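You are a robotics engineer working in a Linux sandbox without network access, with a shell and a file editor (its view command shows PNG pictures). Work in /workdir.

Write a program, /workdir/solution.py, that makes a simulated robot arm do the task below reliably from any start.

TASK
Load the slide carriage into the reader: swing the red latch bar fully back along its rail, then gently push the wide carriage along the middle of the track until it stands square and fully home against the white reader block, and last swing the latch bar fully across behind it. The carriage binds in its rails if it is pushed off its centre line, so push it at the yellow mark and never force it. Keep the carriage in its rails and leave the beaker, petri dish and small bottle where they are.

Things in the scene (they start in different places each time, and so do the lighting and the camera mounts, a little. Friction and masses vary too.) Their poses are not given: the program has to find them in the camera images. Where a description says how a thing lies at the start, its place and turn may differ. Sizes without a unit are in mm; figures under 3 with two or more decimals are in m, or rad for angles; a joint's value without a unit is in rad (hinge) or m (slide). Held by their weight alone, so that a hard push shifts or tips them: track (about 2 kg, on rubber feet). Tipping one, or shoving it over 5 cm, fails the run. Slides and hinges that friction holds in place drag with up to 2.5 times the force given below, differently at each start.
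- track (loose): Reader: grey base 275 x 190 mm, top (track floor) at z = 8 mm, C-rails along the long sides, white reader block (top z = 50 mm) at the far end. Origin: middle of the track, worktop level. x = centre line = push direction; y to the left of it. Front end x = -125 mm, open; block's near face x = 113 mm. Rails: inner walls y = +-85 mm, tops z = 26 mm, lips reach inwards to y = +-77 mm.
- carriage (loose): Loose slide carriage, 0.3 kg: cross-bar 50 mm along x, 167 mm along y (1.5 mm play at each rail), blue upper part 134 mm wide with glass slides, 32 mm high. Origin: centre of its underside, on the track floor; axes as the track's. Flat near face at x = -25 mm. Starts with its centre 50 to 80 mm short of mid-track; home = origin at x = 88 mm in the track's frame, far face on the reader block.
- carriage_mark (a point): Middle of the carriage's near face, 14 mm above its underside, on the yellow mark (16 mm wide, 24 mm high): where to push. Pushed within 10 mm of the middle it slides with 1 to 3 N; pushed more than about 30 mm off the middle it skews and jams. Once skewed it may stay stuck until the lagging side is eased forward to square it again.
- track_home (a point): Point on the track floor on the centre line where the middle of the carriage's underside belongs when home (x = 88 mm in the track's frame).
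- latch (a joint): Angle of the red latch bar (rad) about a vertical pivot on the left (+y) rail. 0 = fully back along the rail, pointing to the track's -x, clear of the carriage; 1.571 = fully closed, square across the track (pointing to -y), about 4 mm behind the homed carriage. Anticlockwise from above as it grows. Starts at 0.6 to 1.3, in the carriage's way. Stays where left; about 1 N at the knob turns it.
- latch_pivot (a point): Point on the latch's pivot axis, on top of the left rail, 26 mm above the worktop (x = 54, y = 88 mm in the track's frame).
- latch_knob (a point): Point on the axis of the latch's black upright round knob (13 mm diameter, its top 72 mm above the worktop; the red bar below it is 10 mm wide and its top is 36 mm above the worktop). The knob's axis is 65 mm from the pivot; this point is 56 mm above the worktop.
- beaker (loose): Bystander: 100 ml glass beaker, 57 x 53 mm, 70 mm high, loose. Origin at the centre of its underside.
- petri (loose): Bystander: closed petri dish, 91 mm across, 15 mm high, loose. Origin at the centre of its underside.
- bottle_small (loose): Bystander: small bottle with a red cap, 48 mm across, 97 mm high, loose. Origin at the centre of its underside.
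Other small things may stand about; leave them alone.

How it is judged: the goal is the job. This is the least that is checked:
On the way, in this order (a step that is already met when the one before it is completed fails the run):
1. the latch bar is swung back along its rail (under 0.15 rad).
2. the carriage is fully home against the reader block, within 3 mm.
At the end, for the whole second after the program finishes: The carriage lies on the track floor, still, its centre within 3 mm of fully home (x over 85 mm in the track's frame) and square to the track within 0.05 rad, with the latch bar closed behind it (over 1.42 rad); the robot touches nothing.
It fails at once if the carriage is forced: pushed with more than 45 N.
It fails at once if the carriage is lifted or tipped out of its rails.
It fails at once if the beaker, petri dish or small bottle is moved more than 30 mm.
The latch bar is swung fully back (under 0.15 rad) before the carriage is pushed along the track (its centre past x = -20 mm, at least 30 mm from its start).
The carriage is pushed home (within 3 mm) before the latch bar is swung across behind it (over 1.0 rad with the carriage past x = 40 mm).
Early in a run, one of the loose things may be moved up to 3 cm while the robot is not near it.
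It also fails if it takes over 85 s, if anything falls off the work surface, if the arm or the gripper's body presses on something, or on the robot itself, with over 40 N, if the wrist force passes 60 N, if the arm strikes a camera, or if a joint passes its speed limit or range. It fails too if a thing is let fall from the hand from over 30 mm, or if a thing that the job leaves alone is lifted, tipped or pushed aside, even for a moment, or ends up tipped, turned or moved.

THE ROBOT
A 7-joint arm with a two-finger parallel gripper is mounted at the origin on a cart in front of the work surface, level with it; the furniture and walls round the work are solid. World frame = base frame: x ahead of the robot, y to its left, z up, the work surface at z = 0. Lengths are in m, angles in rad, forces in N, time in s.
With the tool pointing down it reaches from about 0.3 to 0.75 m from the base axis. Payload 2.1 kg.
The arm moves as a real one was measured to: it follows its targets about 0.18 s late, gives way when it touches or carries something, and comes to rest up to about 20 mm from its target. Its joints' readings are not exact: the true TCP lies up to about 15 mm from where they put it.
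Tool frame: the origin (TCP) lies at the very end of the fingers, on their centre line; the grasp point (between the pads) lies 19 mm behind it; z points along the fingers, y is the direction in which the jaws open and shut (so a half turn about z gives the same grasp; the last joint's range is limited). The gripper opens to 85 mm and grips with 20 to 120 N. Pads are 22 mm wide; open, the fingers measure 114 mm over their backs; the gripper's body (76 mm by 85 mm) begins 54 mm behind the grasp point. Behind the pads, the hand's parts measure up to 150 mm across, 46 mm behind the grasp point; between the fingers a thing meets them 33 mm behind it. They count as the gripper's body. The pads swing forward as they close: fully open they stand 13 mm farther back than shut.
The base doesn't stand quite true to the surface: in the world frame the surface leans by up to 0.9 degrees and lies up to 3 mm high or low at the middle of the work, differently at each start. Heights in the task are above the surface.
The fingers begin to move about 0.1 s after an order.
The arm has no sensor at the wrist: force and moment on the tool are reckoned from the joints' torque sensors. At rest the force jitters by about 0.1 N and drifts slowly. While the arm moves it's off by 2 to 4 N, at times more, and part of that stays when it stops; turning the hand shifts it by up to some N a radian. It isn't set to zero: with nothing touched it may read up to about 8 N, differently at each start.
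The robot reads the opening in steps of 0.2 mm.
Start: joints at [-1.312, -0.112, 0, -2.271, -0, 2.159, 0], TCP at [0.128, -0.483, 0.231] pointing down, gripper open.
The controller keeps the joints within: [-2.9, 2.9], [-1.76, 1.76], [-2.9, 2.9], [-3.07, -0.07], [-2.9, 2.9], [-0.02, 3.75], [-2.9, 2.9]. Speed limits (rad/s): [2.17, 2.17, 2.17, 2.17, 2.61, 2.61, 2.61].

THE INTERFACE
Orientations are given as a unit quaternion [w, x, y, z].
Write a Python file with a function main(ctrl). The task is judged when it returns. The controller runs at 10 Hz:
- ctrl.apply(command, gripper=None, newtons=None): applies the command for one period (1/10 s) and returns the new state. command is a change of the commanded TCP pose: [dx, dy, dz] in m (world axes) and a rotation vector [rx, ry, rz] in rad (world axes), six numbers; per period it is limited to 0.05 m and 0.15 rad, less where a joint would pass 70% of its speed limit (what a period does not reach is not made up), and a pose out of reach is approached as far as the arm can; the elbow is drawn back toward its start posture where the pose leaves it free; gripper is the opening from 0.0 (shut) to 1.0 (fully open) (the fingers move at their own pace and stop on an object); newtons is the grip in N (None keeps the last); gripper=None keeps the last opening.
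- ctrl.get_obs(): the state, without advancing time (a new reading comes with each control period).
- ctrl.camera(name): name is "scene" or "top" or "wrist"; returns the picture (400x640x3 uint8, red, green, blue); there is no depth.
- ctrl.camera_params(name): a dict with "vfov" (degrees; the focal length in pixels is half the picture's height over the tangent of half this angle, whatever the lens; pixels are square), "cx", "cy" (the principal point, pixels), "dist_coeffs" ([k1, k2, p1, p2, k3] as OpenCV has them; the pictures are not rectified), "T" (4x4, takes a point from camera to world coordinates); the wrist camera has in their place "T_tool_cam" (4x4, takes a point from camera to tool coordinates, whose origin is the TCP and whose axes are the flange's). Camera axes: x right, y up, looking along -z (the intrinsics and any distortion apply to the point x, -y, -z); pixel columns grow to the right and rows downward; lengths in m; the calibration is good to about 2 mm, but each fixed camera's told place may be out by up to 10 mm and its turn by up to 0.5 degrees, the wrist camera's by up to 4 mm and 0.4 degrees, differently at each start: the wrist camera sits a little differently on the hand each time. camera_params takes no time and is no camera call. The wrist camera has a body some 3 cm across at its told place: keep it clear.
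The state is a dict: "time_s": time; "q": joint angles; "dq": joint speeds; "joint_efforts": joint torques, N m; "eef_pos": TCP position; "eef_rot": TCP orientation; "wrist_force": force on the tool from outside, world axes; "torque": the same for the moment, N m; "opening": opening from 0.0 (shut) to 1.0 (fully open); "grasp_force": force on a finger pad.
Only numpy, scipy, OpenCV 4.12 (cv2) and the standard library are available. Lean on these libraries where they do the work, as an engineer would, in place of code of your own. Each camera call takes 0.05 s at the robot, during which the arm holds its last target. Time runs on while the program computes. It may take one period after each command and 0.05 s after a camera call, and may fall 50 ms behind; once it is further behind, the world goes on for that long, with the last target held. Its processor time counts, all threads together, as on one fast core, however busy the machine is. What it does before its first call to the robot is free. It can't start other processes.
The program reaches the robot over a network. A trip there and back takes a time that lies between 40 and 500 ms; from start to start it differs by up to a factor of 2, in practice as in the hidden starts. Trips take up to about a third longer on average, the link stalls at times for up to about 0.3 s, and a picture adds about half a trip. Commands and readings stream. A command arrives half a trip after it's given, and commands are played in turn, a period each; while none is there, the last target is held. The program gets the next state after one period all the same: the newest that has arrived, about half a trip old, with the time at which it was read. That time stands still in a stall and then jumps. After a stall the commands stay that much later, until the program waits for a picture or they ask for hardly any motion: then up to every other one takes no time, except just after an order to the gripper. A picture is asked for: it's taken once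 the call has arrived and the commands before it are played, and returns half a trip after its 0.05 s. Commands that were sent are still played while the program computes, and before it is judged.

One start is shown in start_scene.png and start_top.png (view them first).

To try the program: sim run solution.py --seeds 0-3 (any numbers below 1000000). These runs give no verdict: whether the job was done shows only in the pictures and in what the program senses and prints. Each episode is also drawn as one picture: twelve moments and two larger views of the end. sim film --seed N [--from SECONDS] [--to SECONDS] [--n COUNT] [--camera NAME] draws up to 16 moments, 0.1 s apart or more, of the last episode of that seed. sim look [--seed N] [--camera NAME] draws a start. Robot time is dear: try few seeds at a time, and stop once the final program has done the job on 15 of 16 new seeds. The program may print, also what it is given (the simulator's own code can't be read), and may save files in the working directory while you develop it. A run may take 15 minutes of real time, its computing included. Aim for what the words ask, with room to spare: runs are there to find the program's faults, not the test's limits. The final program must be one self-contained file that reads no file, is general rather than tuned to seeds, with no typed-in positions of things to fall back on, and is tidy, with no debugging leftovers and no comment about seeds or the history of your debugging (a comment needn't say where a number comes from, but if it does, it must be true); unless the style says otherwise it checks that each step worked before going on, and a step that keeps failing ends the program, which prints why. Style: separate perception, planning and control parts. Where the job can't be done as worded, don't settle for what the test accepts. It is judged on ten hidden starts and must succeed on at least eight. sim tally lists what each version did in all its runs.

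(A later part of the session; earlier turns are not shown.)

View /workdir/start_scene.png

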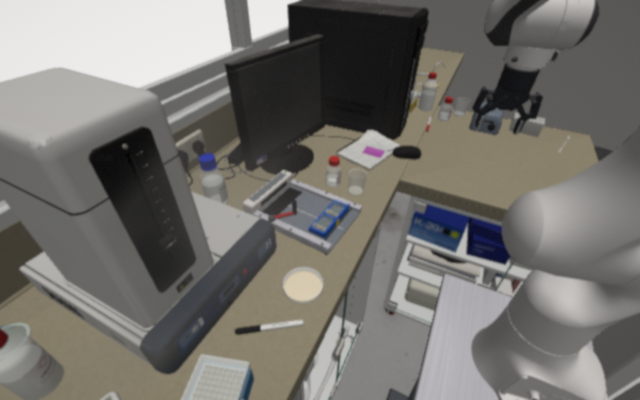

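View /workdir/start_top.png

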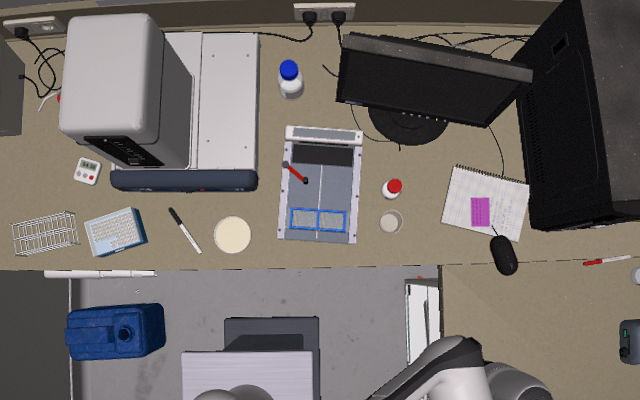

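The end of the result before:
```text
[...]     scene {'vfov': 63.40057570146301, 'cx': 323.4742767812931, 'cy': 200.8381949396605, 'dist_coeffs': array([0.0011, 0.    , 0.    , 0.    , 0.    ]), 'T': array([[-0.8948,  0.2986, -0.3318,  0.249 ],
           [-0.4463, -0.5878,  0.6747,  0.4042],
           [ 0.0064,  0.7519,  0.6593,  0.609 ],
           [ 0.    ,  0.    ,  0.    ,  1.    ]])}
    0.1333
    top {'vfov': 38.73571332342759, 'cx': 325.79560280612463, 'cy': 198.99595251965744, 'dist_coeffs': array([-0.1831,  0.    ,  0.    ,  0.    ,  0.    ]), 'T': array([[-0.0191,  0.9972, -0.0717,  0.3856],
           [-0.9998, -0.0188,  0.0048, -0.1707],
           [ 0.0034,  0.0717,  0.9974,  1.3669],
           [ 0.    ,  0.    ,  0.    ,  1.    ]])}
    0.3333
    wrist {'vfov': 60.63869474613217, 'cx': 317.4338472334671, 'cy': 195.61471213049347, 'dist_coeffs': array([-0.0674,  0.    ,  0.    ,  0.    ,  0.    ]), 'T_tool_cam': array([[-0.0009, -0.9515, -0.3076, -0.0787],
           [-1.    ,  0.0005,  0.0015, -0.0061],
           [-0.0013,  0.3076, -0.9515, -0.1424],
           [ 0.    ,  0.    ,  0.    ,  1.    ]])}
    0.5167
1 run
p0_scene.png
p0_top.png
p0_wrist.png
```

```bash
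cd /workdir; cat > p1.py <<'E'
import numpy as np, cv2, pickle
from scipy.spatial.transform import Rotation as Rot
np.set_printoptions(precision=4,suppress=True,linewidth=150)
def R(o): return Rot.from_quat(o['eef_rot'],scalar_first=True)
def main(ctrl):
    o=ctrl.get_obs(); S=dict(p=o['eef_pos'].copy(),r=R(o)); log=[]; pics=[]
    def step(p,r,g=None):
        o=ctrl.apply(np.r_[p-S['p'],(r*S['r'].inv()).as_rotvec()],gripper=g); S['p']=p;S['r']=r
        log.append((p,r.as_matrix(),o)); return o
    def move(p,r,T,g=None,hold=10):
        p0,r0=S['p'],S['r']; rv=(r*r0.inv()).as_rotvec(); n=int(T*10); p=np.array(p,float)
        for i in range(1,n+1):
            s=i/n; s=s*s*(3-2*s); step(p0+s*(p-p0),Rot.from_rotvec(s*rv)*r0,g)
        for i in range(hold): o=step(p,r)
        print(o['time_s'],o['eef_pos']-p,(R(o)*r.inv()).as_rotvec(),o['wrist_force'],o['opening'])
    def pic(names=("wrist",)):
        for n in names:
            im=ctrl.camera(n); pics.append((n,im,ctrl.get_obs(),ctrl.camera_params(n)))
    def D(yaw,tilt=0): return Rot.from_euler('z',yaw)*Rot.from_euler('y',-tilt)*Rot.from_euler('x',np.pi)
    pic(("top","scene","wrist"))
    move([.45,-.17,.22],D(0),3,0.0); pic(("wrist","scene"))
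    move([.48,-.17,.16],D(0),1.5); pic()
    move([.48,-.17,.11],D(0),1.5); pic()
    move([.52,-.14,.11],D(0),1.5,.3); pic()
    move([.52,-.14,.13],D(0.8),2); pic()
    move([.54,-.16,.13],D(1.57),2); pic(("wrist","scene"))
    move([.40,-.17,.12],D(0,.3),3,0.); pic()
    move([.54,-.17,.12],D(0,.3),4); pic()
    move([.45,-.17,.22],D(0),2,1.); pic()
    for d in ([.01,0,0],[.01,.01,0],[.01,.01,.01],[0,0,0]):
        move(np.array([.45,-.17,.22])+d,D(0),2)
    pickle.dump((log,pics),open('d/p1.pkl','wb'))
    for i,p in enumerate(pics): cv2.imwrite(f'd/p1_{i}.png',p[1][:,:,::-1])
E
sim run p1.py --seeds 1; python3 -c "
import cv2,numpy as np
im=[cv2.imread(f'd/p1_{i}.png') for i in (3,5,6,7,8,9,11,12)]
cv2.imwrite('m.png',np.vstack([np.hstack(im[i:i+2]) for i in (0,2,4,6)]))"
```

View /workdir/m.png

```text
seed 1: ran (46.08 s, 0.44 s of it while the program computed)
  peaks (forces smoothed over 0.04 s; joint_speed as a share of its limit): {'wrist_N': 0.54, 'joint_speed': 0.23}
  printed:
    4.5167 [-0.0069  0.005  -0.002 ] [ 0.0119  0.0012 -0.0187] [ 0.4277  4.0815 -2.2305] 0.0
    7.4 [-0.0074  0.0041 -0.0017] [0.0199 0.001  0.0141] [3.0276 4.5216 0.073 ] 0.0
    10.1083 [-0.0014  0.0017  0.0004] [0.0205 0.0045 0.0133] [0.9144 4.2152 0.3001] 0.0
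    12.8083 [-0.0054  0.0025 -0.0017] [ 0.015  -0.0096  0.0144] [0.6057 3.7484 0.7486] 0.30018735362997656
    15.9917 [ 0.0009  0.003  -0.0093] [ 0.0114 -0.0087 -0.0215] [-1.1468  5.7917 -2.1796] 0.30018735362997656
    19.25 [-0.0039  0.0046 -0.003 ] [ 0.01   -0.0096 -0.0212] [-4.8478  5.4187 -0.2839] 0.30018735362997656
    23.6083 [ 0.0009 -0.0022 -0.0063] [0.0038 0.0178 0.0214] [1.4964 5.1802 0.6609] 0.0
    28.8167 [-0.0051  0.0014 -0.0012] [-0.0046 -0.0117  0.0113] [ 1.0631  2.9038 -0.4487] 0.0
    32.1 [ 0.0031  0.0041 -0.0088] [ 0.0173 -0.0141  0.0179] [ 1.2725  2.7916 -1.2324] 0.9988992974238876
    35.2917 [-0.003   0.0025 -0.0037] [ 0.0146 -0.0214  0.0153] [ 0.9743  3.2201 -0.3478] 0.9988992974238876
    38.2917 [-0.0011 -0.0001 -0.004 ] [ 0.0141 -0.0182  0.0142] [ 2.8217  3.2032 -1.2641] 0.9988992974238876
    41.275 [ 0.0005  0.     -0.0083] [ 0.016  -0.0142  0.0147] [ 1.3527  4.3273 -0.5499] 0.9988992974238876
    44.2917 [ 0.0043  0.004  -0.0022] [ 0.0172 -0.0056  0.0025] [ 3.0403  3.8056 -1.4074] 0.9988992974238876
seed 1 drawn, picture: /workdir/pics/film_2_1.png
1 run
```

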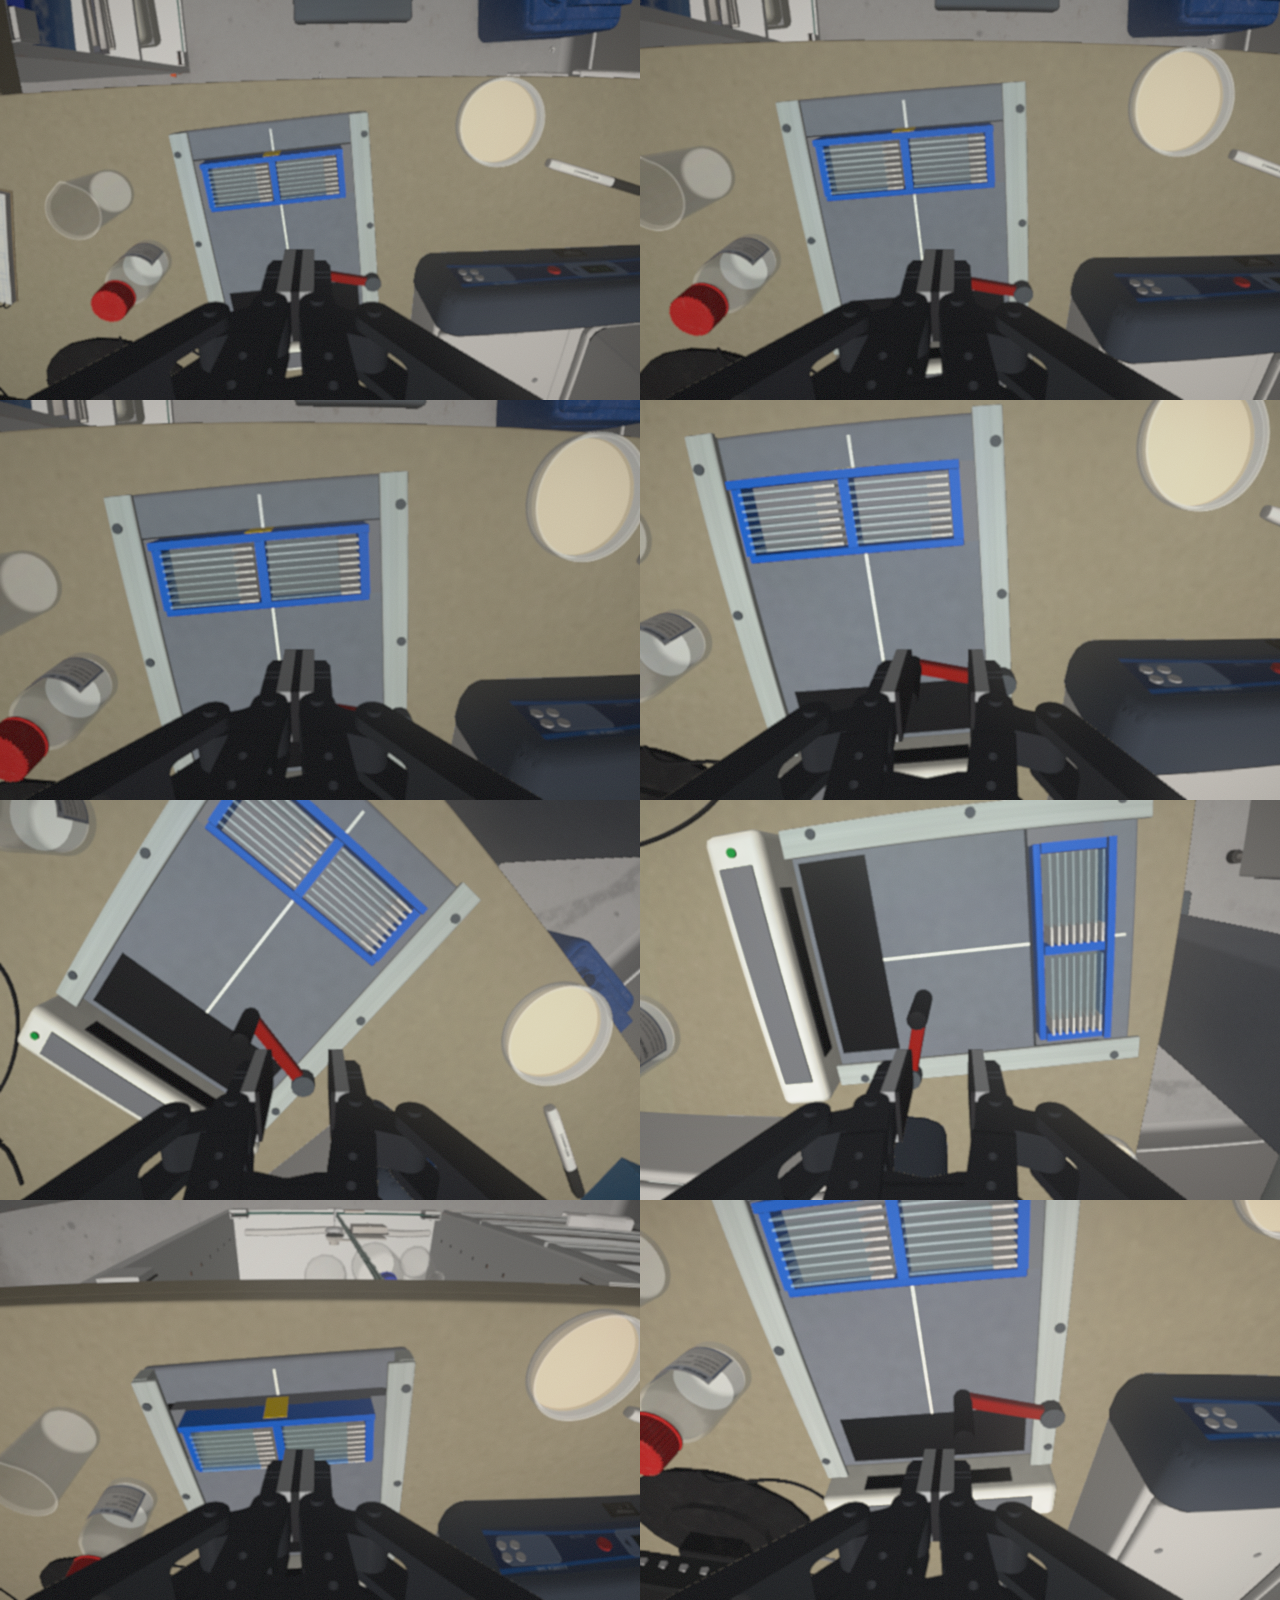

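```bash
cd /workdir; cat > lib0.py <<'E'
import numpy as np, cv2, pickle
from scipy.spatial.transform import Rotation as Rot
from scipy.optimize import least_squares
np.set_printoptions(precision=4,suppress=True,linewidth=150)
F=np.diag([1,-1,-1,1.])
def KD(c):
    f=200/np.tan(np.radians(c['vfov'])/2); return np.array([[f,0,c['cx']],[0,f,c['cy']],[0,0,1]]),np.array(c['dist_coeffs'])
def Tof(o):
    T=np.eye(4);T[:3,:3]=Rot.from_quat(o['eef_rot'],scalar_first=True).as_matrix();T[:3,3]=o['eef_pos'];return T
def Tcam(o,c): return (c['T'] if 'T' in c else Tof(o)@c['T_tool_cam'])@F
def M(v):
    T=np.eye(4);T[:3,:3]=Rot.from_rotvec(v[:3]).as_matrix();T[:3,3]=v[3:6];return T
def proj(P,Tct,c):
    K,D=KD(c);return cv2.projectPoints(np.array(P,float).reshape(-1,3),cv2.Rodrigues(Tct[:3,:3])[0],Tct[:3,3],K,D)[0][:,0]
def blob(im,uv,r=9):
    g=im.astype(float).mean(2);u,v=np.round(uv).astype(int)
    for _ in range(3):
        w=g[v-r:v+r+1,u-r:u+r+1];yy,xx=np.mgrid[-r:r+1,-r:r+1]
        th=(np.percentile(w,80)+w[r-2:r+3,r-2:r+3].min())/2
        n,l=cv2.connectedComponents((w<th).astype(np.uint8),connectivity=4);m=l==l[r,r]
        k=(th-w)*m;c=np.array([u+(k*xx).sum()/k.sum(),v+(k*yy).sum()/k.sum()]);u,v=np.round(c).astype(int)
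    return c
E
cat > s1.py <<'E'
from lib0 import *
log,pics=pickle.load(open('d/p1.pkl','rb'))
# 0..2 left near..far, 3..5 right
O={3:{0:(364,134),1:(370,225),3:(178,154),4:(198,244)},5:{0:(380,108),1:(382,223),3:(146,128),4:(171,240)},6:{0:(401,104),1:(401,241),3:(117,128),4:(150,262)},
7:{0:(355,40),1:(361,194),3:(58,69),4:(98,215)},8:{0:(455,118),1:(360,221),2:(275,311),4:(145,53),5:(72,175)},9:{0:(474,255),2:(225,278),4:(330,12),5:(170,34)},12:{1:(420,128),2:(408,246),4:(139,151),5:(186,261)}}
for i in O:
    for k in O[i]: O[i][k]=blob(pics[i][1],np.array(O[i][k]),7)
def S(x): return np.array([[x[j],s*x[3],.026] for s in(1,-1) for j in range(3)])
def res(x):
    return np.concatenate([(proj(S(x[6:])[list(O[i])],np.linalg.inv(Tcam(*pics[i][2:]))@M(x[:6]),pics[i][3])-np.array(list(O[i].values()))).ravel() for i in O]+[[1e4*(x[6]+.11)]])
r=least_squares(res,[0,0,0,.5,-.17,0,-.11,0,.1,.09]);print(r.x,r.fun.std())
T0=M(r.x[:6]);g=r.x[6:]
def res2(x):
    return np.concatenate([(proj(S(x[:4])[list(O[i])],np.linalg.inv(Tcam(*pics[i][2:]))@M(x[4+6*n:]),pics[i][3])-np.array(list(O[i].values()))).ravel() for n,i in enumerate(O)]+[[1e4*(x[0]+.11),1e4*(x[3]-g[3])]])
r=least_squares(res2,np.r_[g,np.tile(r.x[:6],len(O))]);print(r.x[:4],r.fun.std());print(r.x[4:].reshape(-1,6))
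out=[]
for n,i in enumerate(O):
  if i in(6,9,12):
    X,Y=np.meshgrid(np.arange(-150,170,.25),np.arange(110,-110,-.25))
    uv=proj(np.c_[X.ravel(),Y.ravel(),np.full(X.size,26)]/1e3,np.linalg.inv(Tcam(*pics[i][2:]))@M(r.x[4+6*n:]),pics[i][3]).reshape(*X.shape,2).astype('f4')
    cv2.imwrite(f'd/o{i}.png',cv2.remap(pics[i][1][:,:,::-1],uv,None,cv2.INTER_CUBIC))
for i in (0,1):
    print(pics[i][0])
cv2.imwrite('m.png',np.vstack([cv2.resize(pics[0][1][100:270,180:450,::-1],None,fx=4,fy=4,interpolation=cv2.INTER_CUBIC),cv2.resize(pics[10][1][130:300,130:400,::-1],None,fx=4,fy=4,interpolation=cv2.INTER_CUBIC)]))
E
python3 s1.py
```

View /workdir/d/o9.png

View /workdir/m.png

```text
[-0.0171 -0.0016  0.0927  0.5274 -0.1886  0.0107 -0.11   -0.0154  0.0867  0.0894] 1.4011998189545452
[-0.11   -0.0156  0.0858  0.0894] 0.015590794247469295
[[-0.0222  0.0029  0.0879  0.5256 -0.1916  0.0112]
 [-0.0213 -0.0027  0.0891  0.5267 -0.1902  0.0108]
 [-0.0197 -0.0009  0.0904  0.5269 -0.189   0.0102]
 [-0.0202 -0.0029  0.0904  0.5281 -0.1889  0.0106]
 [-0.0186 -0.0035  0.0896  0.529  -0.1878  0.0108]
 [-0.0178 -0.0006  0.0896  0.528  -0.187   0.0107]
 [-0.0197 -0.0031  0.0907  0.5275 -0.1879  0.011 ]]
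top
scene
```

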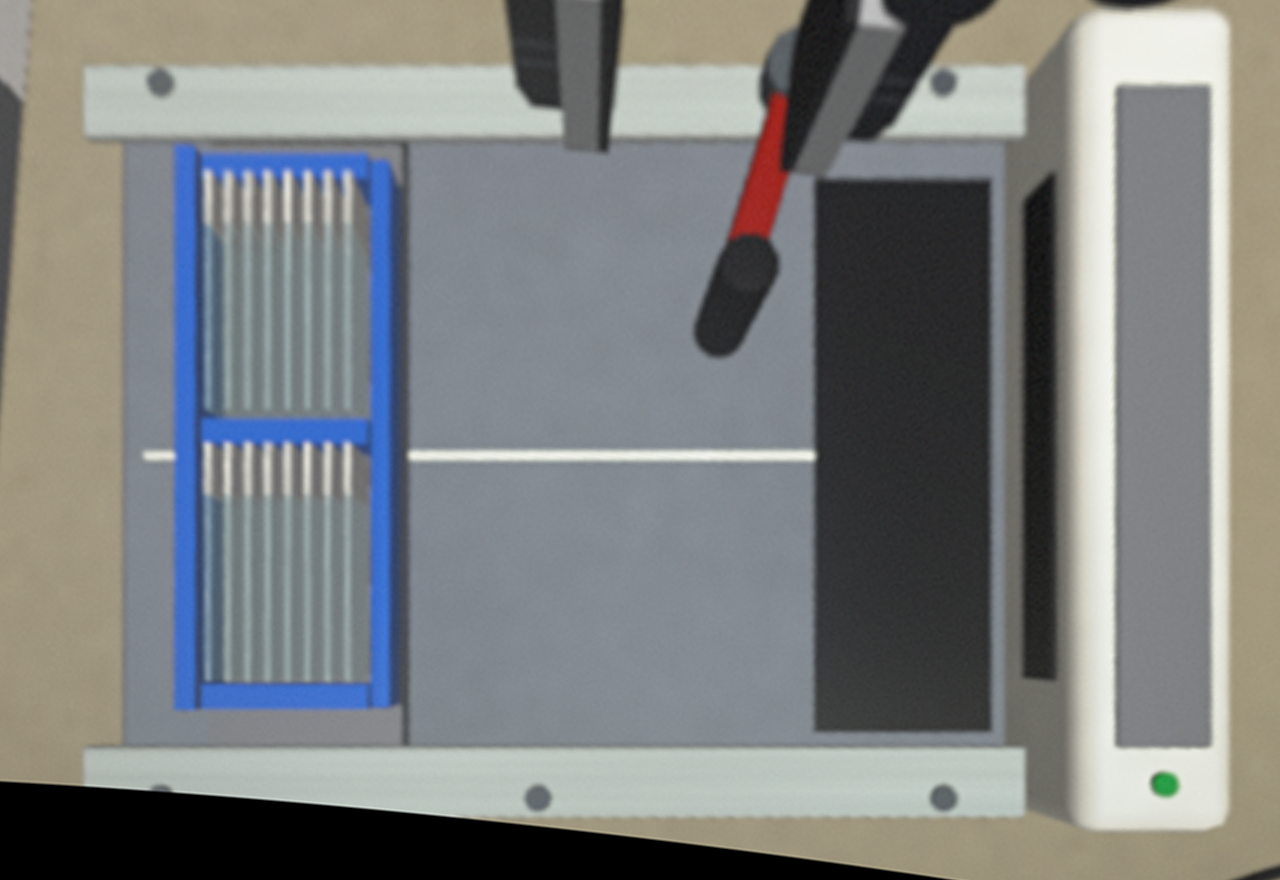

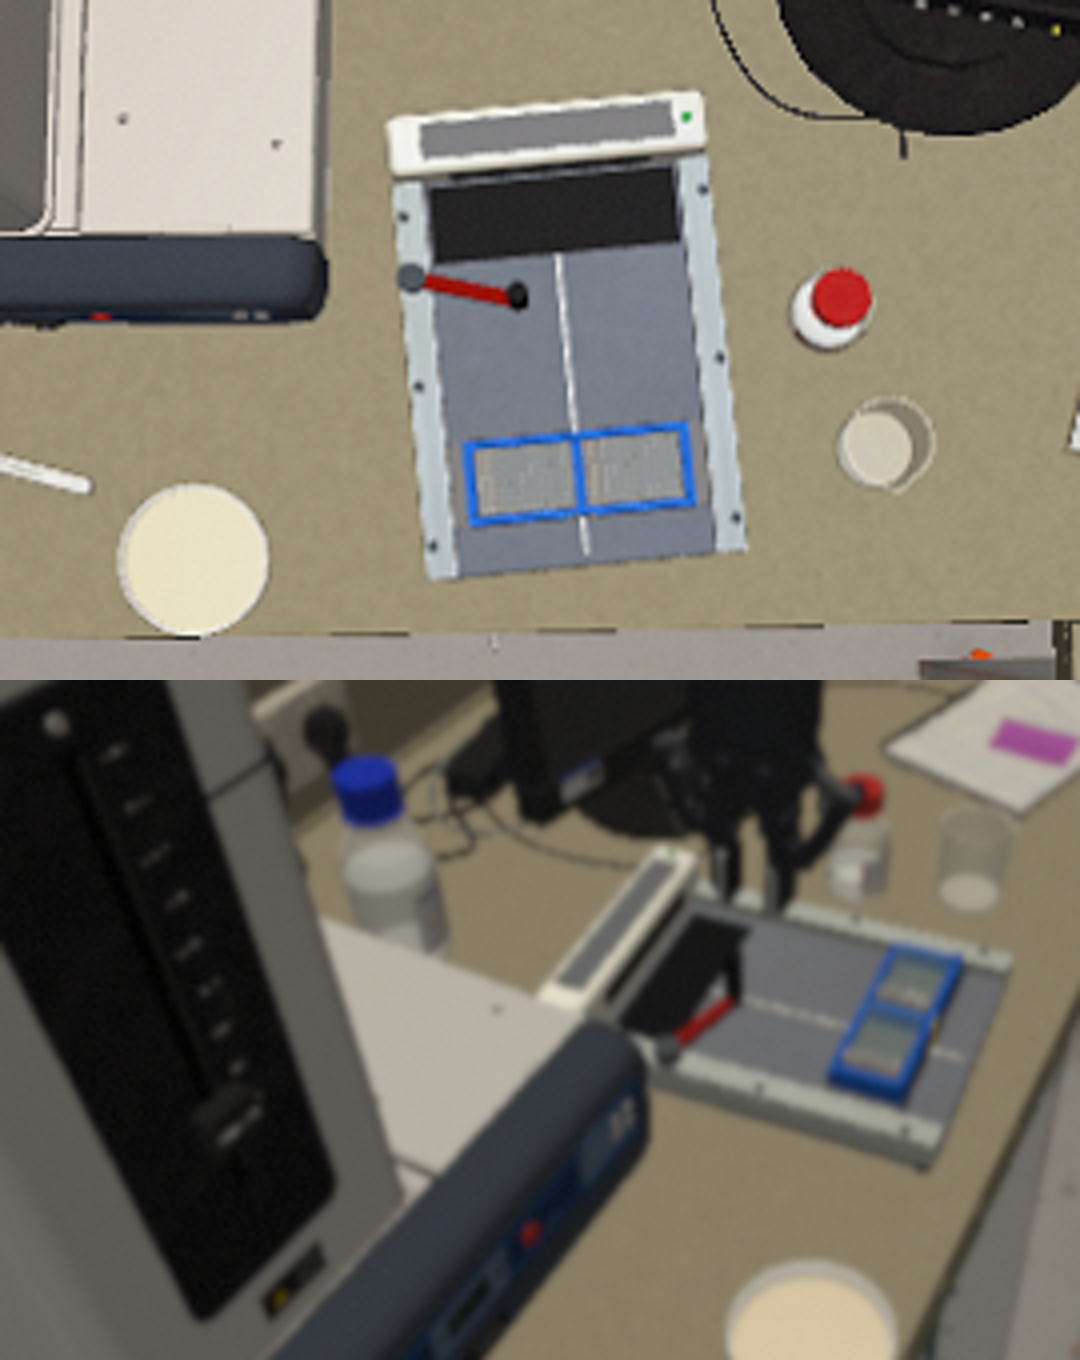

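```bash
cd /workdir; cat > s2.py <<'E'
from lib0 import *
log,pics=pickle.load(open('d/p1.pkl','rb'))
def ray(i,uv):
    K,D=KD(pics[i][3]);n=cv2.undistortPoints(np.array([[uv]],float),K,D)[0,0];T=Tcam(*pics[i][2:]);d=T[:3,:3]@np.r_[n,1];return T[:3,3],d/np.linalg.norm(d)
def tri(*a):
    A=0;b=0
    for i,uv in a:
        o,d=ray(i,uv);P=np.eye(3)-np.outer(d,d);A=A+P;b=b+P@o
    return np.linalg.solve(A,b)
print('instr screw',tri((0,(248.6,135.9)),(10,(253.9,211.9))), tri((0,(248.6,135.9)),(5,(535,380))))
print('monitor TL',tri((0,(349,22)),(1,(228,68))),'BL',tri((0,(342,88)),(1,(250,170))),'TR',tri((0,(542,68)),(1,(322,38))))
for k,(p,r,o) in enumerate(log):
    if k<45 or 205<k<270 or k>305: print(k,round(o['time_s'],2),p*1e3,(o['eef_pos']-p)*1e3,o['wrist_force'].round(1))
ims=[cv2.resize(pics[i][1][220:340,170:440,::-1],None,fx=4,fy=4,interpolation=cv2.INTER_CUBIC) for i in (2,11,7)]
for im,i,pts in zip(ims,(2,11),([[-.011,.0425,-.013],[-.011,-.0425,-.013]],[[-.011,.007,0],[-.011,-.007,0],[0,0,0]])):
    for u in proj(pts,np.linalg.inv(pics[i][3]['T_tool_cam']@F),pics[i][3]): cv2.circle(im,tuple(((u-[170,220]+.5)*4).astype(int)),3,(0,0,255),-1)
cv2.imwrite('m.png',np.vstack(ims))
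E
python3 s2.py
```

View /workdir/m.png

```text
instr screw [ 0.6232 -0.005   0.107 ] [0.6132 0.0033 0.1089]
monitor TL [ 0.8075 -0.2206  0.3278] BL [ 0.7659 -0.208   0.0432] TR [ 0.729  -0.5965  0.3186]
0 0.62 [ 128.6944 -481.1265  230.0633] [-1.0583 -1.0099  0.0162] [-0.2 -2.8 -0.7]
1 0.72 [ 131.7508 -478.1669  229.9675] [-4.1096 -3.9971  0.1615] [-0.4 -2.8 -0.9]
2 0.82 [ 136.6697 -473.4038  229.8135] [-9.04   -8.6878  0.2329] [-0.7 -2.1 -0.9]
3 0.92 [ 143.3078 -466.9759  229.6056] [-14.9998 -14.4603  -0.0562] [-0.9 -1.4  0.2]
4 1.02 [ 151.522  -459.022   229.3483] [-20.1734 -20.4108  -1.0014] [-0.7 -3.4  0.1]
5 1.12 [ 161.1688 -449.6809  229.0462] [-23.9575 -26.0902  -2.6263] [ 0.5 -2.1 -1.3]
6 1.22 [ 172.105  -439.0911  228.7036] [-26.9195 -31.0499  -4.1872] [-0.1 -2.8  0.4]
7 1.32 [ 184.1874 -427.3915  228.3252] [-29.6794 -35.1082  -4.8772] [-0.1 -2.8  0.2]
8 1.41 [ 197.2727 -414.7207  227.9154] [-33.3298 -39.2337  -4.7036] [ 0.5 -2.9 -1.5]
9 1.51 [ 211.2176 -401.2176  227.4786] [-36.5328 -42.3703  -4.0367] [ 0.3 -2.2 -1.2]
10 1.62 [ 225.8788 -387.0209  227.0195] [-38.3699 -43.8383  -3.3492] [ 0.8 -0.5 -0.5]
11 1.72 [ 241.1131 -372.2692  226.5423] [-40.2207 -45.3902  -2.8836] [ 0.3 -1.6 -1. ]
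12 1.82 [ 256.7773 -357.1013  226.0517] [-41.415  -46.3128  -2.5672] [-0.2 -2.  -0.6]
13 1.92 [ 272.7279 -341.656   225.5521] [-42.2029 -46.9087  -2.3714] [ 0.8 -1.5 -0.2]
14 2.01 [ 288.8219 -326.0719  225.0481] [-44.0059 -48.4729  -2.2353] [ 1.7 -0.4 -1.3]
15 2.12 [ 304.9158 -310.4878  224.544 ] [-42.9039 -47.0993  -2.1815] [ 1.3 -1.9 -1.1]
16 2.21 [ 320.8665 -295.0425  224.0444] [-44.1804 -47.9571  -2.085 ] [ 2.8  0.2 -0.4]
17 2.32 [ 336.5306 -279.8746  223.5538] [-42.5064 -45.8212  -2.0684] [ 0.9  0.4 -0.9]
18 2.42 [ 351.7649 -265.1229  223.0767] [-41.86   -44.6854  -2.0328] [ 1.5 -0.1  0.5]
19 2.52 [ 366.4261 -250.9262  222.6175] [-41.0364 -43.1265  -1.8781] [ 2.3  0.5 -0.3]
20 2.61 [ 380.371  -237.4231  222.1808] [-41.6338 -42.1922  -1.5218] [ 1.8  1.2 -1. ]
21 2.72 [ 393.4563 -224.7523  221.7709] [-40.2036 -37.9943  -1.1624] [ 2.2  2.1 -2.1]
22 2.81 [ 405.5387 -213.0527  221.3925] [-41.1516 -35.8494  -0.7336] [3.  1.3 0.1]
23 2.92 [ 416.4749 -202.463   221.05  ] [-40.2173 -30.8475  -0.4478] [ 1.6  1.3 -2.2]
24 3.02 [ 426.1218 -193.1218  220.7479] [-39.1675 -26.9545  -0.2104] [3.  2.8 0.7]
25 3.12 [ 434.3359 -185.1679  220.4906] [-36.5982 -23.0741  -0.0504] [ 3.5  3.4 -0.7]
26 3.21 [ 440.974  -178.74    220.2827] [-33.6641 -19.9131  -0.0667] [ 3.2  2.5 -0.6]
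27 3.31 [ 445.8929 -173.9769  220.1286] [-29.0054 -15.4591  -0.403 ] [ 0.9  3.8 -0.9]
28 3.41 [ 448.9494 -171.0174  220.0329] [-23.7552 -10.5888  -0.8845] [2.4 3.5 0. ]
29 3.51 [ 450. -170.  220.] [-17.9548  -5.1368  -1.381 ] [ 2.2  5.  -1.7]
30 3.62 [ 450. -170.  220.] [-12.3411   0.221   -1.8737] [ 2.4  2.9 -1.7]
31 3.72 [ 450. -170.  220.] [-8.9579  3.5277 -2.2147] [ 1.6  4.  -1.7]
32 3.82 [ 450. -170.  220.] [-7.3368  5.0782 -2.4046] [ 1.5  5.5 -2.5]
33 3.92 [ 450. -170.  220.] [-6.9226  5.2579 -2.3943] [ 1.   4.7 -1.2]
34 4.02 [ 450. -170.  220.] [-6.9702  4.9757 -2.2795] [ 0.6  4.4 -1. ]
35 4.12 [ 450. -170.  220.] [-6.9775  4.8516 -2.1238] [ 1.   4.8 -1.7]
36 4.22 [ 450. -170.  220.] [-6.9438  4.8896 -2.0057] [ 0.8  4.3 -2. ]
37 4.32 [ 450. -170.  220.] [-6.914   4.9619 -1.9597] [ 0.8  4.7 -1.6]
38 4.42 [ 450. -170.  220.] [-6.8967  5.0314 -1.9714] [ 0.3  4.5 -2. ]
39 4.52 [ 450. -170.  220.] [-6.9068  5.0425 -1.9931] [ 0.4  4.1 -2.2]
40 5.0 [ 450.3822 -170.      219.2356] [-7.3456  5.0083 -1.3024] [ 0.3  3.8 -1.5]
41 5.1 [ 451.4578 -170.      217.0844] [-8.4583  4.9598  0.8166] [ 0.5  4.3 -1.5]
42 5.2 [ 453.12 -170.    213.76] [-10.1336   4.9837   3.976 ] [ 0.8  4.5 -0.7]
43 5.3 [ 455.2622 -170.      209.4756] [-11.8334   5.0012   7.5052] [ 0.7  4.4 -0.1]
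44 5.4 [ 457.7778 -170.      204.4444] [-13.2342   5.0061  10.7144] [1.7 3.3 1.3]
206 22.82 [ 400. -170.  120.] [ 2.7483 -0.0084 -6.6372] [1.6 3.1 0.8]
207 22.92 [ 400. -170.  120.] [ 2.0451  0.0832 -6.4972] [1.9 4.9 1.1]
208 23.0 [ 400. -170.  120.] [ 1.803   0.0008 -6.405 ] [0.7 4.8 1.5]
209 23.12 [ 400. -170.  120.] [ 1.6568 -0.4012 -6.3392] [0.9 4.9 1.6]
210 23.21 [ 400. -170.  120.] [ 1.4783 -0.789  -6.3522] [1.5 5.2 1.2]
211 23.32 [ 400. -170.  120.] [ 1.2958 -1.2141 -6.3416] [1.4 4.4 1.1]
212 23.42 [ 400. -170.  120.] [ 1.1541 -1.5711 -6.3425] [1.7 4.4 1. ]
213 23.52 [ 400. -170.  120.] [ 1.0091 -1.8941 -6.3482] [1.7 4.8 0.9]
214 23.61 [ 400. -170.  120.] [ 0.8705 -2.205  -6.3492] [1.5 5.2 0.7]
215 23.91 [ 400.2581 -170.      120.    ] [ 0.2481 -3.0723 -6.3508] [1.9 4.3 0.2]
216 24.01 [ 401.015 -170.     120.   ] [-0.5397 -3.134  -6.3543] [1.8 4.4 0.4]
217 24.12 [ 402.2444 -170.      120.    ] [-1.7526 -3.0386 -6.3791] [2.  4.2 0. ]
218 24.22 [ 403.92 -170.    120.  ] [-3.299  -2.8629 -6.3437] [1.4 4.7 0.4]
219 24.31 [ 406.0156 -170.      120.    ] [-5.1528 -2.5888 -6.2815] [0.7 4.4 0.5]
220 24.42 [ 408.505 -170.     120.   ] [-7.1482 -2.0819 -6.131 ] [0.3 4.7 0.4]
221 24.52 [ 411.3619 -170.      120.    ] [-9.3803 -1.4241 -5.9339] [ 1.   4.6 -0.2]
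222 24.61 [ 414.56 -170.    120.  ] [-11.9089  -0.7194  -5.7338] [1.3 4.1 0.3]
223 24.72 [ 418.0731 -170.      120.    ] [-14.5273   0.199   -5.4347] [0.1 4.8 1. ]
224 24.82 [ 421.875 -170.     120.   ] [-16.8724   1.0638  -4.6875] [0.  3.4 0. ]
225 24.92 [ 425.9394 -170.      120.    ] [-18.4574   1.6238  -3.098 ] [0.4 4.4 0. ]
226 25.01 [ 430.24 -170.    120.  ] [-19.9433   2.024   -1.3107] [1.2 4.  0.3]
227 25.12 [ 434.7506 -170.      120.    ] [-20.6634   2.3275   0.3362] [0.9 4.3 1. ]
228 25.21 [ 439.445 -170.     120.   ] [-21.8613   2.4803   0.962 ] [-0.1  4.7  1.9]
229 25.32 [ 444.2969 -170.      120.    ] [-22.2336   2.5255   1.085 ] [0.2 4.3 0.7]
230 25.41 [ 449.28 -170.    120.  ] [-23.1083   2.4255   0.9825] [-0.6  2.8  0.7]
231 25.52 [ 454.3681 -170.      120.    ] [-23.1022   2.1781   0.8054] [ 0.1  4.1 -0.3]
232 25.62 [ 459.535 -170.     120.   ] [-23.4063   1.8593   0.6828] [ 0.   3.1 -0.1]
233 25.71 [ 464.7544 -170.      120.    ] [-24.0625   1.4938   0.6301] [1.8 5.1 0.5]
234 25.81 [ 470. -170.  120.] [-24.2322   1.0871   0.6102] [-0.7  4.6  0.4]
235 25.9 [ 475.2456 -170.      120.    ] [-24.7724   0.654    0.6021] [-1.1  5.   0. ]
236 26.01 [ 480.465 -170.     120.   ] [-24.3451   0.156    0.5665] [0.4 2.8 0.6]
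237 26.12 [ 485.6319 -170.      120.    ] [-23.7691  -0.3197   0.5648] [-1.1  3.2 -0.9]
238 26.22 [ 490.72 -170.    120.  ] [-23.5156  -0.5914   0.4993] [0.8 5.2 0. ]
239 26.32 [ 495.7031 -170.      120.    ] [-23.1028  -0.7332   0.4423] [1.7 4.2 0.7]
240 26.42 [ 500.555 -170.     120.   ] [-22.5678  -0.8596   0.3898] [-0.4  2.8  0.6]
241 26.52 [ 505.2494 -170.      120.    ] [-21.9671  -1.0535   0.3189] [ 0.9  3.1 -0.1]
242 26.61 [ 509.76 -170.    120.  ] [-21.739   -1.2298   0.2353] [0.5 4.3 0.9]
243 26.71 [ 514.0606 -170.      120.    ] [-20.939   -1.4025   0.1584] [-0.3  4.5  0.8]
244 26.8 [ 518.125 -170.     120.   ] [-20.5765  -1.4878   0.0487] [0.2 2.9 1.2]
245 26.8 [ 521.9269 -170.      120.    ] [-24.3784  -1.4878   0.0487] [0.2 2.9 1.2]
246 27.02 [ 525.44 -170.    120.  ] [-18.2301  -1.4839  -0.1764] [0.2 4.5 0.2]
247 27.12 [ 528.6381 -170.      120.    ] [-18.148   -1.5221  -0.4368] [0.7 2.9 0.9]
248 27.22 [ 531.495 -170.     120.   ] [-18.3103  -1.5946  -0.6211] [ 0.4  2.7 -0.1]
249 27.31 [ 533.9844 -170.      120.    ] [-18.0079  -1.5215  -0.5668] [-0.3  3.9 -0.7]
250 27.42 [ 536.08 -170.    120.  ] [-16.5223  -1.3544  -0.3938] [ 0.3  4.7 -0.1]
251 27.52 [ 537.7556 -170.      120.    ] [-15.0276  -1.1911  -0.3852] [-0.4  3.7  0.8]
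252 27.62 [ 538.985 -170.     120.   ] [-13.3675  -1.0333  -0.4755] [-0.2  3.5  0.9]
253 27.71 [ 539.7419 -170.      120.    ] [-11.797   -0.932   -0.5948] [0.7 4.2 1.3]
254 27.82 [ 540. -170.  120.] [-9.7439 -0.7946 -0.7796] [0.3 4.3 0.9]
255 27.92 [ 540. -170.  120.] [-8.0443 -0.6134 -0.914 ] [ 0.2  4.6 -0.4]
256 28.02 [ 540. -170.  120.] [-6.7963 -0.4366 -1.0201] [0.4 4.1 1.1]
257 28.12 [ 540. -170.  120.] [-6.036  -0.2278 -1.138 ] [0.9 3.9 0.6]
258 28.21 [ 540. -170.  120.] [-5.6516  0.0279 -1.1827] [ 1.5  4.1 -0.2]
259 28.32 [ 540. -170.  120.] [-5.4999  0.2964 -1.2062] [1.6 3.5 0. ]
260 28.42 [ 540. -170.  120.] [-5.384   0.5873 -1.194 ] [1.3 2.7 0. ]
261 28.52 [ 540. -170.  120.] [-5.3004  0.8639 -1.1999] [1.3 2.7 0.4]
262 28.61 [ 540. -170.  120.] [-5.228   1.1299 -1.2156] [1.4 2.8 0.1]
263 28.71 [ 540. -170.  120.] [-5.1581  1.3576 -1.2197] [ 0.9  3.1 -0.6]
264 28.82 [ 540. -170.  120.] [-5.1242  1.436  -1.2009] [ 1.1  2.9 -0.4]
265 29.2 [ 539.3475 -170.      120.725 ] [-4.5292  1.2732 -1.934 ] [ 1.6  3.6 -0.5]
266 29.3 [ 537.48 -170.    122.8 ] [-2.6507  1.287  -4.0028] [ 1.3  3.8 -0.7]
267 29.4 [ 534.5325 -170.      126.075 ] [ 0.1725  1.2662 -7.3123] [ 0.9  3.7 -1. ]
268 29.5 [ 530.64 -170.    130.4 ] [  3.5661   1.3236 -11.8175] [1.2 4.2 0.9]
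269 29.6 [ 525.9375 -170.      135.625 ] [  7.5992   1.452  -17.1011] [1.1 3.8 0.8]
306 33.49 [ 456.48 -170.    220.  ] [-1.8226  3.3935 -6.8141] [ 0.2  3.8 -1.3]
307 33.58 [ 457.1825 -170.      220.    ] [-2.2339  3.2711 -6.4338] [-0.1  3.5 -0.9]
308 33.69 [ 457.84 -170.    220.  ] [-2.5484  3.1452 -5.9836] [ 0.9  3.2 -1.3]
309 33.79 [ 458.4375 -170.      220.    ] [-2.8474  3.0241 -5.5849] [ 1.1  3.6 -1. ]
310 33.89 [ 458.96 -170.    220.  ] [-3.073   2.9357 -5.1898] [ 0.9  3.8 -1.6]
311 33.99 [ 459.3925 -170.      220.    ] [-3.2277  2.8263 -4.8137] [ 1.8  2.9 -1.3]
312 34.09 [ 459.72 -170.    220.  ] [-3.3292  2.7294 -4.4956] [ 2.   3.4 -1.2]
313 34.19 [ 459.9275 -170.      220.    ] [-3.3269  2.6746 -4.2339] [ 1.6  3.8 -1.2]
314 34.29 [ 460. -170.  220.] [-3.2076  2.6017 -3.9628] [ 1.6  3.3 -0.6]
315 34.38 [ 460. -170.  220.] [-3.0935  2.5448 -3.8081] [ 1.   3.2 -0.5]
316 34.49 [ 460. -170.  220.] [-3.0113  2.5243 -3.7096] [ 1.   2.8 -0.5]
317 34.59 [ 460. -170.  220.] [-2.9623  2.506  -3.6656] [ 1.1  3.1 -0.1]
318 34.69 [ 460. -170.  220.] [-2.964   2.5053 -3.7056] [ 0.9  3.2 -0.2]
319 34.79 [ 460. -170.  220.] [-2.9499  2.5163 -3.7176] [ 1.   3.1 -0.3]
320 34.89 [ 460. -170.  220.] [-2.9656  2.4946 -3.7165] [ 1.1  3.1 -0.3]
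321 34.99 [ 460. -170.  220.] [-2.9581  2.4927 -3.7128] [ 1.1  3.  -0.3]
322 35.08 [ 460. -170.  220.] [-2.9742  2.5082 -3.7414] [ 1.1  3.1 -0.3]
323 35.18 [ 460. -170.  220.] [-2.948   2.5098 -3.7166] [ 1.1  3.  -0.2]
324 35.29 [ 460. -170.  220.] [-2.9601  2.494  -3.7161] [ 1.   3.2 -0.3]
325 35.39 [ 460.     -169.9275  220.    ] [-2.9448  2.4271 -3.6999] [ 1.1  3.1 -0.3]
326 35.49 [ 460.   -169.72  220.  ] [-2.9635  2.2137 -3.7251] [ 1.   3.  -0.3]
327 35.59 [ 460.     -169.3925  220.    ] [-2.9549  1.8823 -3.7108] [ 1.   3.1 -0.3]
328 35.68 [ 460.   -168.96  220.  ] [-2.9605  1.4671 -3.7066] [ 0.9  3.2 -0.1]
329 35.79 [ 460.     -168.4375  220.    ] [-2.9664  0.9696 -3.7232] [0.8 3.  0.1]
330 35.89 [ 460.   -167.84  220.  ] [-2.9447  0.4969 -3.724 ] [0.7 3.1 0. ]
331 35.99 [ 460.     -167.1825  220.    ] [-2.8678  0.1655 -3.7355] [0.9 3.1 0.5]
332 36.09 [ 460.   -166.48  220.  ] [-2.7728 -0.1305 -3.7685] [ 0.7  3.6 -0.5]
333 36.19 [ 460.     -165.7475  220.    ] [-2.6448 -0.4094 -3.768 ] [0.5 3.5 0.1]
334 36.29 [ 460. -165.  220.] [-2.5327 -0.6857 -3.7855] [0.3 4.2 0.4]
335 36.39 [ 460.     -164.2525  220.    ] [-2.3867 -0.9055 -3.795 ] [ 1.1  3.2 -0.2]
336 36.49 [ 460.   -163.52  220.  ] [-2.2683 -1.1074 -3.8331] [ 1.1  2.9 -0.9]
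337 36.59 [ 460.     -162.8175  220.    ] [-2.1346 -1.2906 -3.8413] [ 1.8  2.8 -1.5]
338 36.69 [ 460.   -162.16  220.  ] [-2.0106 -1.4229 -3.8632] [ 1.8  2.2 -0.6]
339 36.78 [ 460.     -161.5625  220.    ] [-1.8888 -1.5675 -3.8801] [ 2.3  2.6 -1.1]
340 36.89 [ 460.   -161.04  220.  ] [-1.7561 -1.5791 -3.8911] [ 0.8  2.1 -0.4]
341 36.99 [ 460.     -160.6075  220.    ] [-1.6376 -1.5467 -3.9049] [ 1.4  2.  -0.1]
342 37.09 [ 460.   -160.28  220.  ] [-1.5366 -1.4261 -3.9343] [1.4 2.1 0.4]
343 37.19 [ 460.     -160.0725  220.    ] [-1.4    -1.1623 -3.9391] [ 1.7  2.5 -0.7]
344 37.29 [ 460. -160.  220.] [-1.2976 -0.8464 -3.9416] [ 2.1  2.8 -0.6]
345 37.39 [ 460. -160.  220.] [-1.2238 -0.5776 -3.9614] [ 2.   3.1 -1.4]
346 37.49 [ 460. -160.  220.] [-1.1651 -0.4164 -3.9497] [ 2.2  3.  -1.2]
347 37.59 [ 460. -160.  220.] [-1.1474 -0.3518 -3.9532] [ 2.   3.2 -1.1]
348 37.69 [ 460. -160.  220.] [-1.1527 -0.3214 -3.9648] [ 2.4  2.8 -1.3]
349 37.79 [ 460. -160.  220.] [-1.1209 -0.2917 -3.9516] [ 2.3  2.9 -1.2]
350 37.88 [ 460. -160.  220.] [-1.1204 -0.2801 -3.9457] [ 2.3  3.1 -1.1]
351 37.99 [ 460. -160.  220.] [-1.1146 -0.2399 -3.9525] [ 2.4  3.2 -1.2]
352 38.08 [ 460. -160.  220.] [-1.1109 -0.2287 -3.9697] [ 2.3  3.3 -1.2]
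353 38.18 [ 460. -160.  220.] [-1.0839 -0.1689 -3.9392] [ 2.4  3.4 -1.3]
354 38.29 [ 460. -160.  220.] [-1.079  -0.1406 -3.9516] [ 2.8  3.2 -1.3]
355 38.39 [ 460.     -160.      220.0725] [-1.0691 -0.1236 -4.033 ] [ 2.8  2.8 -1.1]
356 38.49 [ 460.   -160.    220.28] [-1.0522 -0.0897 -4.2184] [ 2.8  3.  -1.3]
357 38.58 [ 460.     -160.      220.6075] [-1.0465 -0.0725 -4.5657] [ 2.4  2.9 -1.5]
358 38.69 [ 460.   -160.    221.04] [-1.0527 -0.0258 -4.9882] [ 2.9  3.  -1.2]
359 38.79 [ 460.     -160.      221.5625] [-1.0794  0.0236 -5.5271] [ 2.7  3.1 -0.9]
360 38.88 [ 460.   -160.    222.16] [-1.1324  0.0586 -6.1439] [ 2.8  3.1 -0.8]
361 38.99 [ 460.     -160.      222.8175] [-1.1979  0.1255 -6.8309] [ 3.3  2.8 -0.8]
362 39.09 [ 460.   -160.    223.52] [-1.2699  0.2016 -7.568 ] [ 2.9  3.5 -0.5]
363 39.17 [ 460.     -160.      224.2525] [-1.3385  0.2159 -8.2619] [ 2.8  3.6 -0.4]
364 39.29 [ 460. -160.  225.] [-1.276   0.2462 -8.6683] [ 2.7  3.5 -1. ]
365 39.39 [ 460.     -160.      225.7475] [-1.1068  0.2261 -8.902 ] [ 2.3  3.5 -0.4]
366 39.49 [ 460.   -160.    226.48] [-0.9033  0.1879 -9.0623] [ 1.2  3.7 -0.9]
367 39.58 [ 460.     -160.      227.1825] [-0.7366  0.1514 -9.2391] [ 1.9  3.9 -0.3]
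368 39.69 [ 460.   -160.    227.84] [-0.5342  0.1001 -9.2859] [ 1.7  3.6 -0.6]
369 39.78 [ 460.     -160.      228.4375] [-0.3785  0.0768 -9.3857] [ 1.4  4.2 -1.5]
370 39.85 [ 460.   -160.    228.96] [-0.2767  0.0571 -9.5707] [ 0.7  3.9 -1.7]
371 39.98 [ 460.     -160.      229.3925] [-0.083   0.0202 -9.3836] [ 0.8  3.6 -0.8]
372 40.09 [ 460.   -160.    229.72] [ 0.111   0.0039 -9.1752] [ 1.3  3.1 -1.1]
373 40.19 [ 460.     -160.      229.9275] [ 0.2086 -0.0285 -9.0373] [ 1.3  3.6 -0.4]
374 40.29 [ 460. -160.  230.] [ 0.3381 -0.0275 -8.7935] [ 0.1  3.9 -1.1]
375 40.39 [ 460. -160.  230.] [ 0.3934 -0.0499 -8.5691] [ 0.5  4.5 -0.6]
376 40.49 [ 460. -160.  230.] [ 0.4749 -0.066  -8.3949] [ 0.5  4.3 -0.9]
377 40.59 [ 460. -160.  230.] [ 0.4869 -0.0485 -8.3324] [ 0.7  4.4 -0.7]
378 40.68 [ 460. -160.  230.] [ 0.5165 -0.031  -8.3024] [ 0.9  4.4 -0.6]
379 40.79 [ 460. -160.  230.] [ 0.5139 -0.0331 -8.3078] [ 1.   4.5 -0.9]
380 40.89 [ 460. -160.  230.] [ 0.5015 -0.0242 -8.3163] [ 1.   4.5 -0.9]
381 40.99 [ 460. -160.  230.] [ 0.5356  0.0039 -8.2993] [ 1.2  4.5 -0.8]
382 41.09 [ 460. -160.  230.] [ 0.5116  0.0091 -8.3129] [ 1.3  4.6 -0.9]
383 41.18 [ 460. -160.  230.] [ 0.5174  0.0111 -8.3125] [ 1.3  4.4 -0.7]
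384 41.27 [ 460. -160.  230.] [ 0.5227  0.0043 -8.3005] [ 1.4  4.3 -0.5]
385 41.38 [ 459.9275 -160.0725  229.9275] [ 0.6081  0.1196 -8.2328] [ 0.9  4.4 -0.5]
386 41.49 [ 459.72 -160.28  229.72] [ 0.8186  0.322  -8.0275] [ 0.8  4.8 -0.4]
387 41.59 [ 459.3925 -160.6075  229.3925] [ 1.1297  0.6688 -7.7197] [ 1.   4.5 -0.6]
388 41.69 [ 458.96 -161.04  228.96] [ 1.5667  1.0861 -7.2775] [ 0.8  4.5 -0.4]
389 41.77 [ 458.4375 -161.5625  228.4375] [ 2.103   1.6008 -6.7367] [ 1.   4.6 -0.5]
390 41.88 [ 457.84 -162.16  227.84] [ 2.7033  2.2079 -6.1398] [ 1.   4.4 -0.4]
391 41.98 [ 457.1825 -162.8175  227.1825] [ 3.3478  2.8675 -5.4967] [ 1.   4.5 -0.4]
392 42.09 [ 456.48 -163.52  226.48] [ 4.0365  3.5676 -4.8094] [ 0.9  4.7 -0.4]
393 42.18 [ 455.7475 -164.2525  225.7475] [ 4.7865  4.2915 -4.0546] [ 0.9  4.6 -0.3]
394 42.29 [ 455. -165.  225.] [ 5.432   4.7794 -3.3186] [ 0.8  4.5 -0.4]
395 42.39 [ 454.2525 -165.7475  224.2525] [ 5.9559  4.9274 -2.6088] [ 1.3  4.9 -0.3]
396 42.49 [ 453.52 -166.48  223.52] [ 6.4279  4.8642 -1.8265] [ 1.1  5.1 -1.2]
397 42.59 [ 452.8175 -167.1825  222.8175] [ 6.8506  4.7772 -1.1303] [ 1.1  4.8 -1. ]
398 42.69 [ 452.16 -167.84  222.16] [ 7.1962  4.7    -0.5252] [ 1.2  4.6 -1.6]
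399 42.79 [ 451.5625 -168.4375  221.5625] [ 7.2117  4.7087 -0.2799] [ 1.3  2.2 -2. ]
400 42.89 [ 451.04 -168.96  221.04] [ 6.9332  4.7842 -0.3944] [ 0.3  3.3 -1.6]
401 42.99 [ 450.6075 -169.3925  220.6075] [ 6.5085  4.8173 -0.6439] [ 1.3  3.7 -0.4]
402 43.08 [ 450.28 -169.72  220.28] [ 6.1376  4.8547 -0.9062] [ 1.2  3.6 -0.6]
403 43.19 [ 450.0725 -169.9275  220.0725] [ 5.6316  4.7389 -1.2508] [ 1.9  5.1 -0.4]
404 43.29 [ 450. -170.  220.] [ 5.1859  4.5613 -1.6034] [ 1.   4.7 -0.6]
405 43.39 [ 450. -170.  220.] [ 4.8155  4.4237 -1.8899] [ 2.2  4.  -0.5]
406 43.49 [ 450. -170.  220.] [ 4.5669  4.2932 -2.0954] [ 3.   4.3 -0.7]
407 43.59 [ 450. -170.  220.] [ 4.421   4.2077 -2.2042] [ 3.1  4.3 -1. ]
408 43.68 [ 450. -170.  220.] [ 4.4046  4.184  -2.2097] [ 3.1  4.1 -1.2]
409 43.79 [ 450. -170.  220.] [ 4.387   4.1388 -2.1996] [ 3.5  4.  -1.4]
410 43.89 [ 450. -170.  220.] [ 4.3864  4.1177 -2.1917] [ 3.4  3.7 -1. ]
411 43.99 [ 450. -170.  220.] [ 4.38    4.0769 -2.1912] [ 3.   3.8 -0.7]
412 44.09 [ 450. -170.  220.] [ 4.3475  4.0258 -2.2066] [ 3.   3.8 -0.7]
413 44.18 [ 450. -170.  220.] [ 4.3191  3.9884 -2.2243] [ 3.   3.9 -0.6]
414 44.29 [ 450. -170.  220.] [ 4.3329  3.9609 -2.1978] [ 3.   3.8 -1.4]
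```

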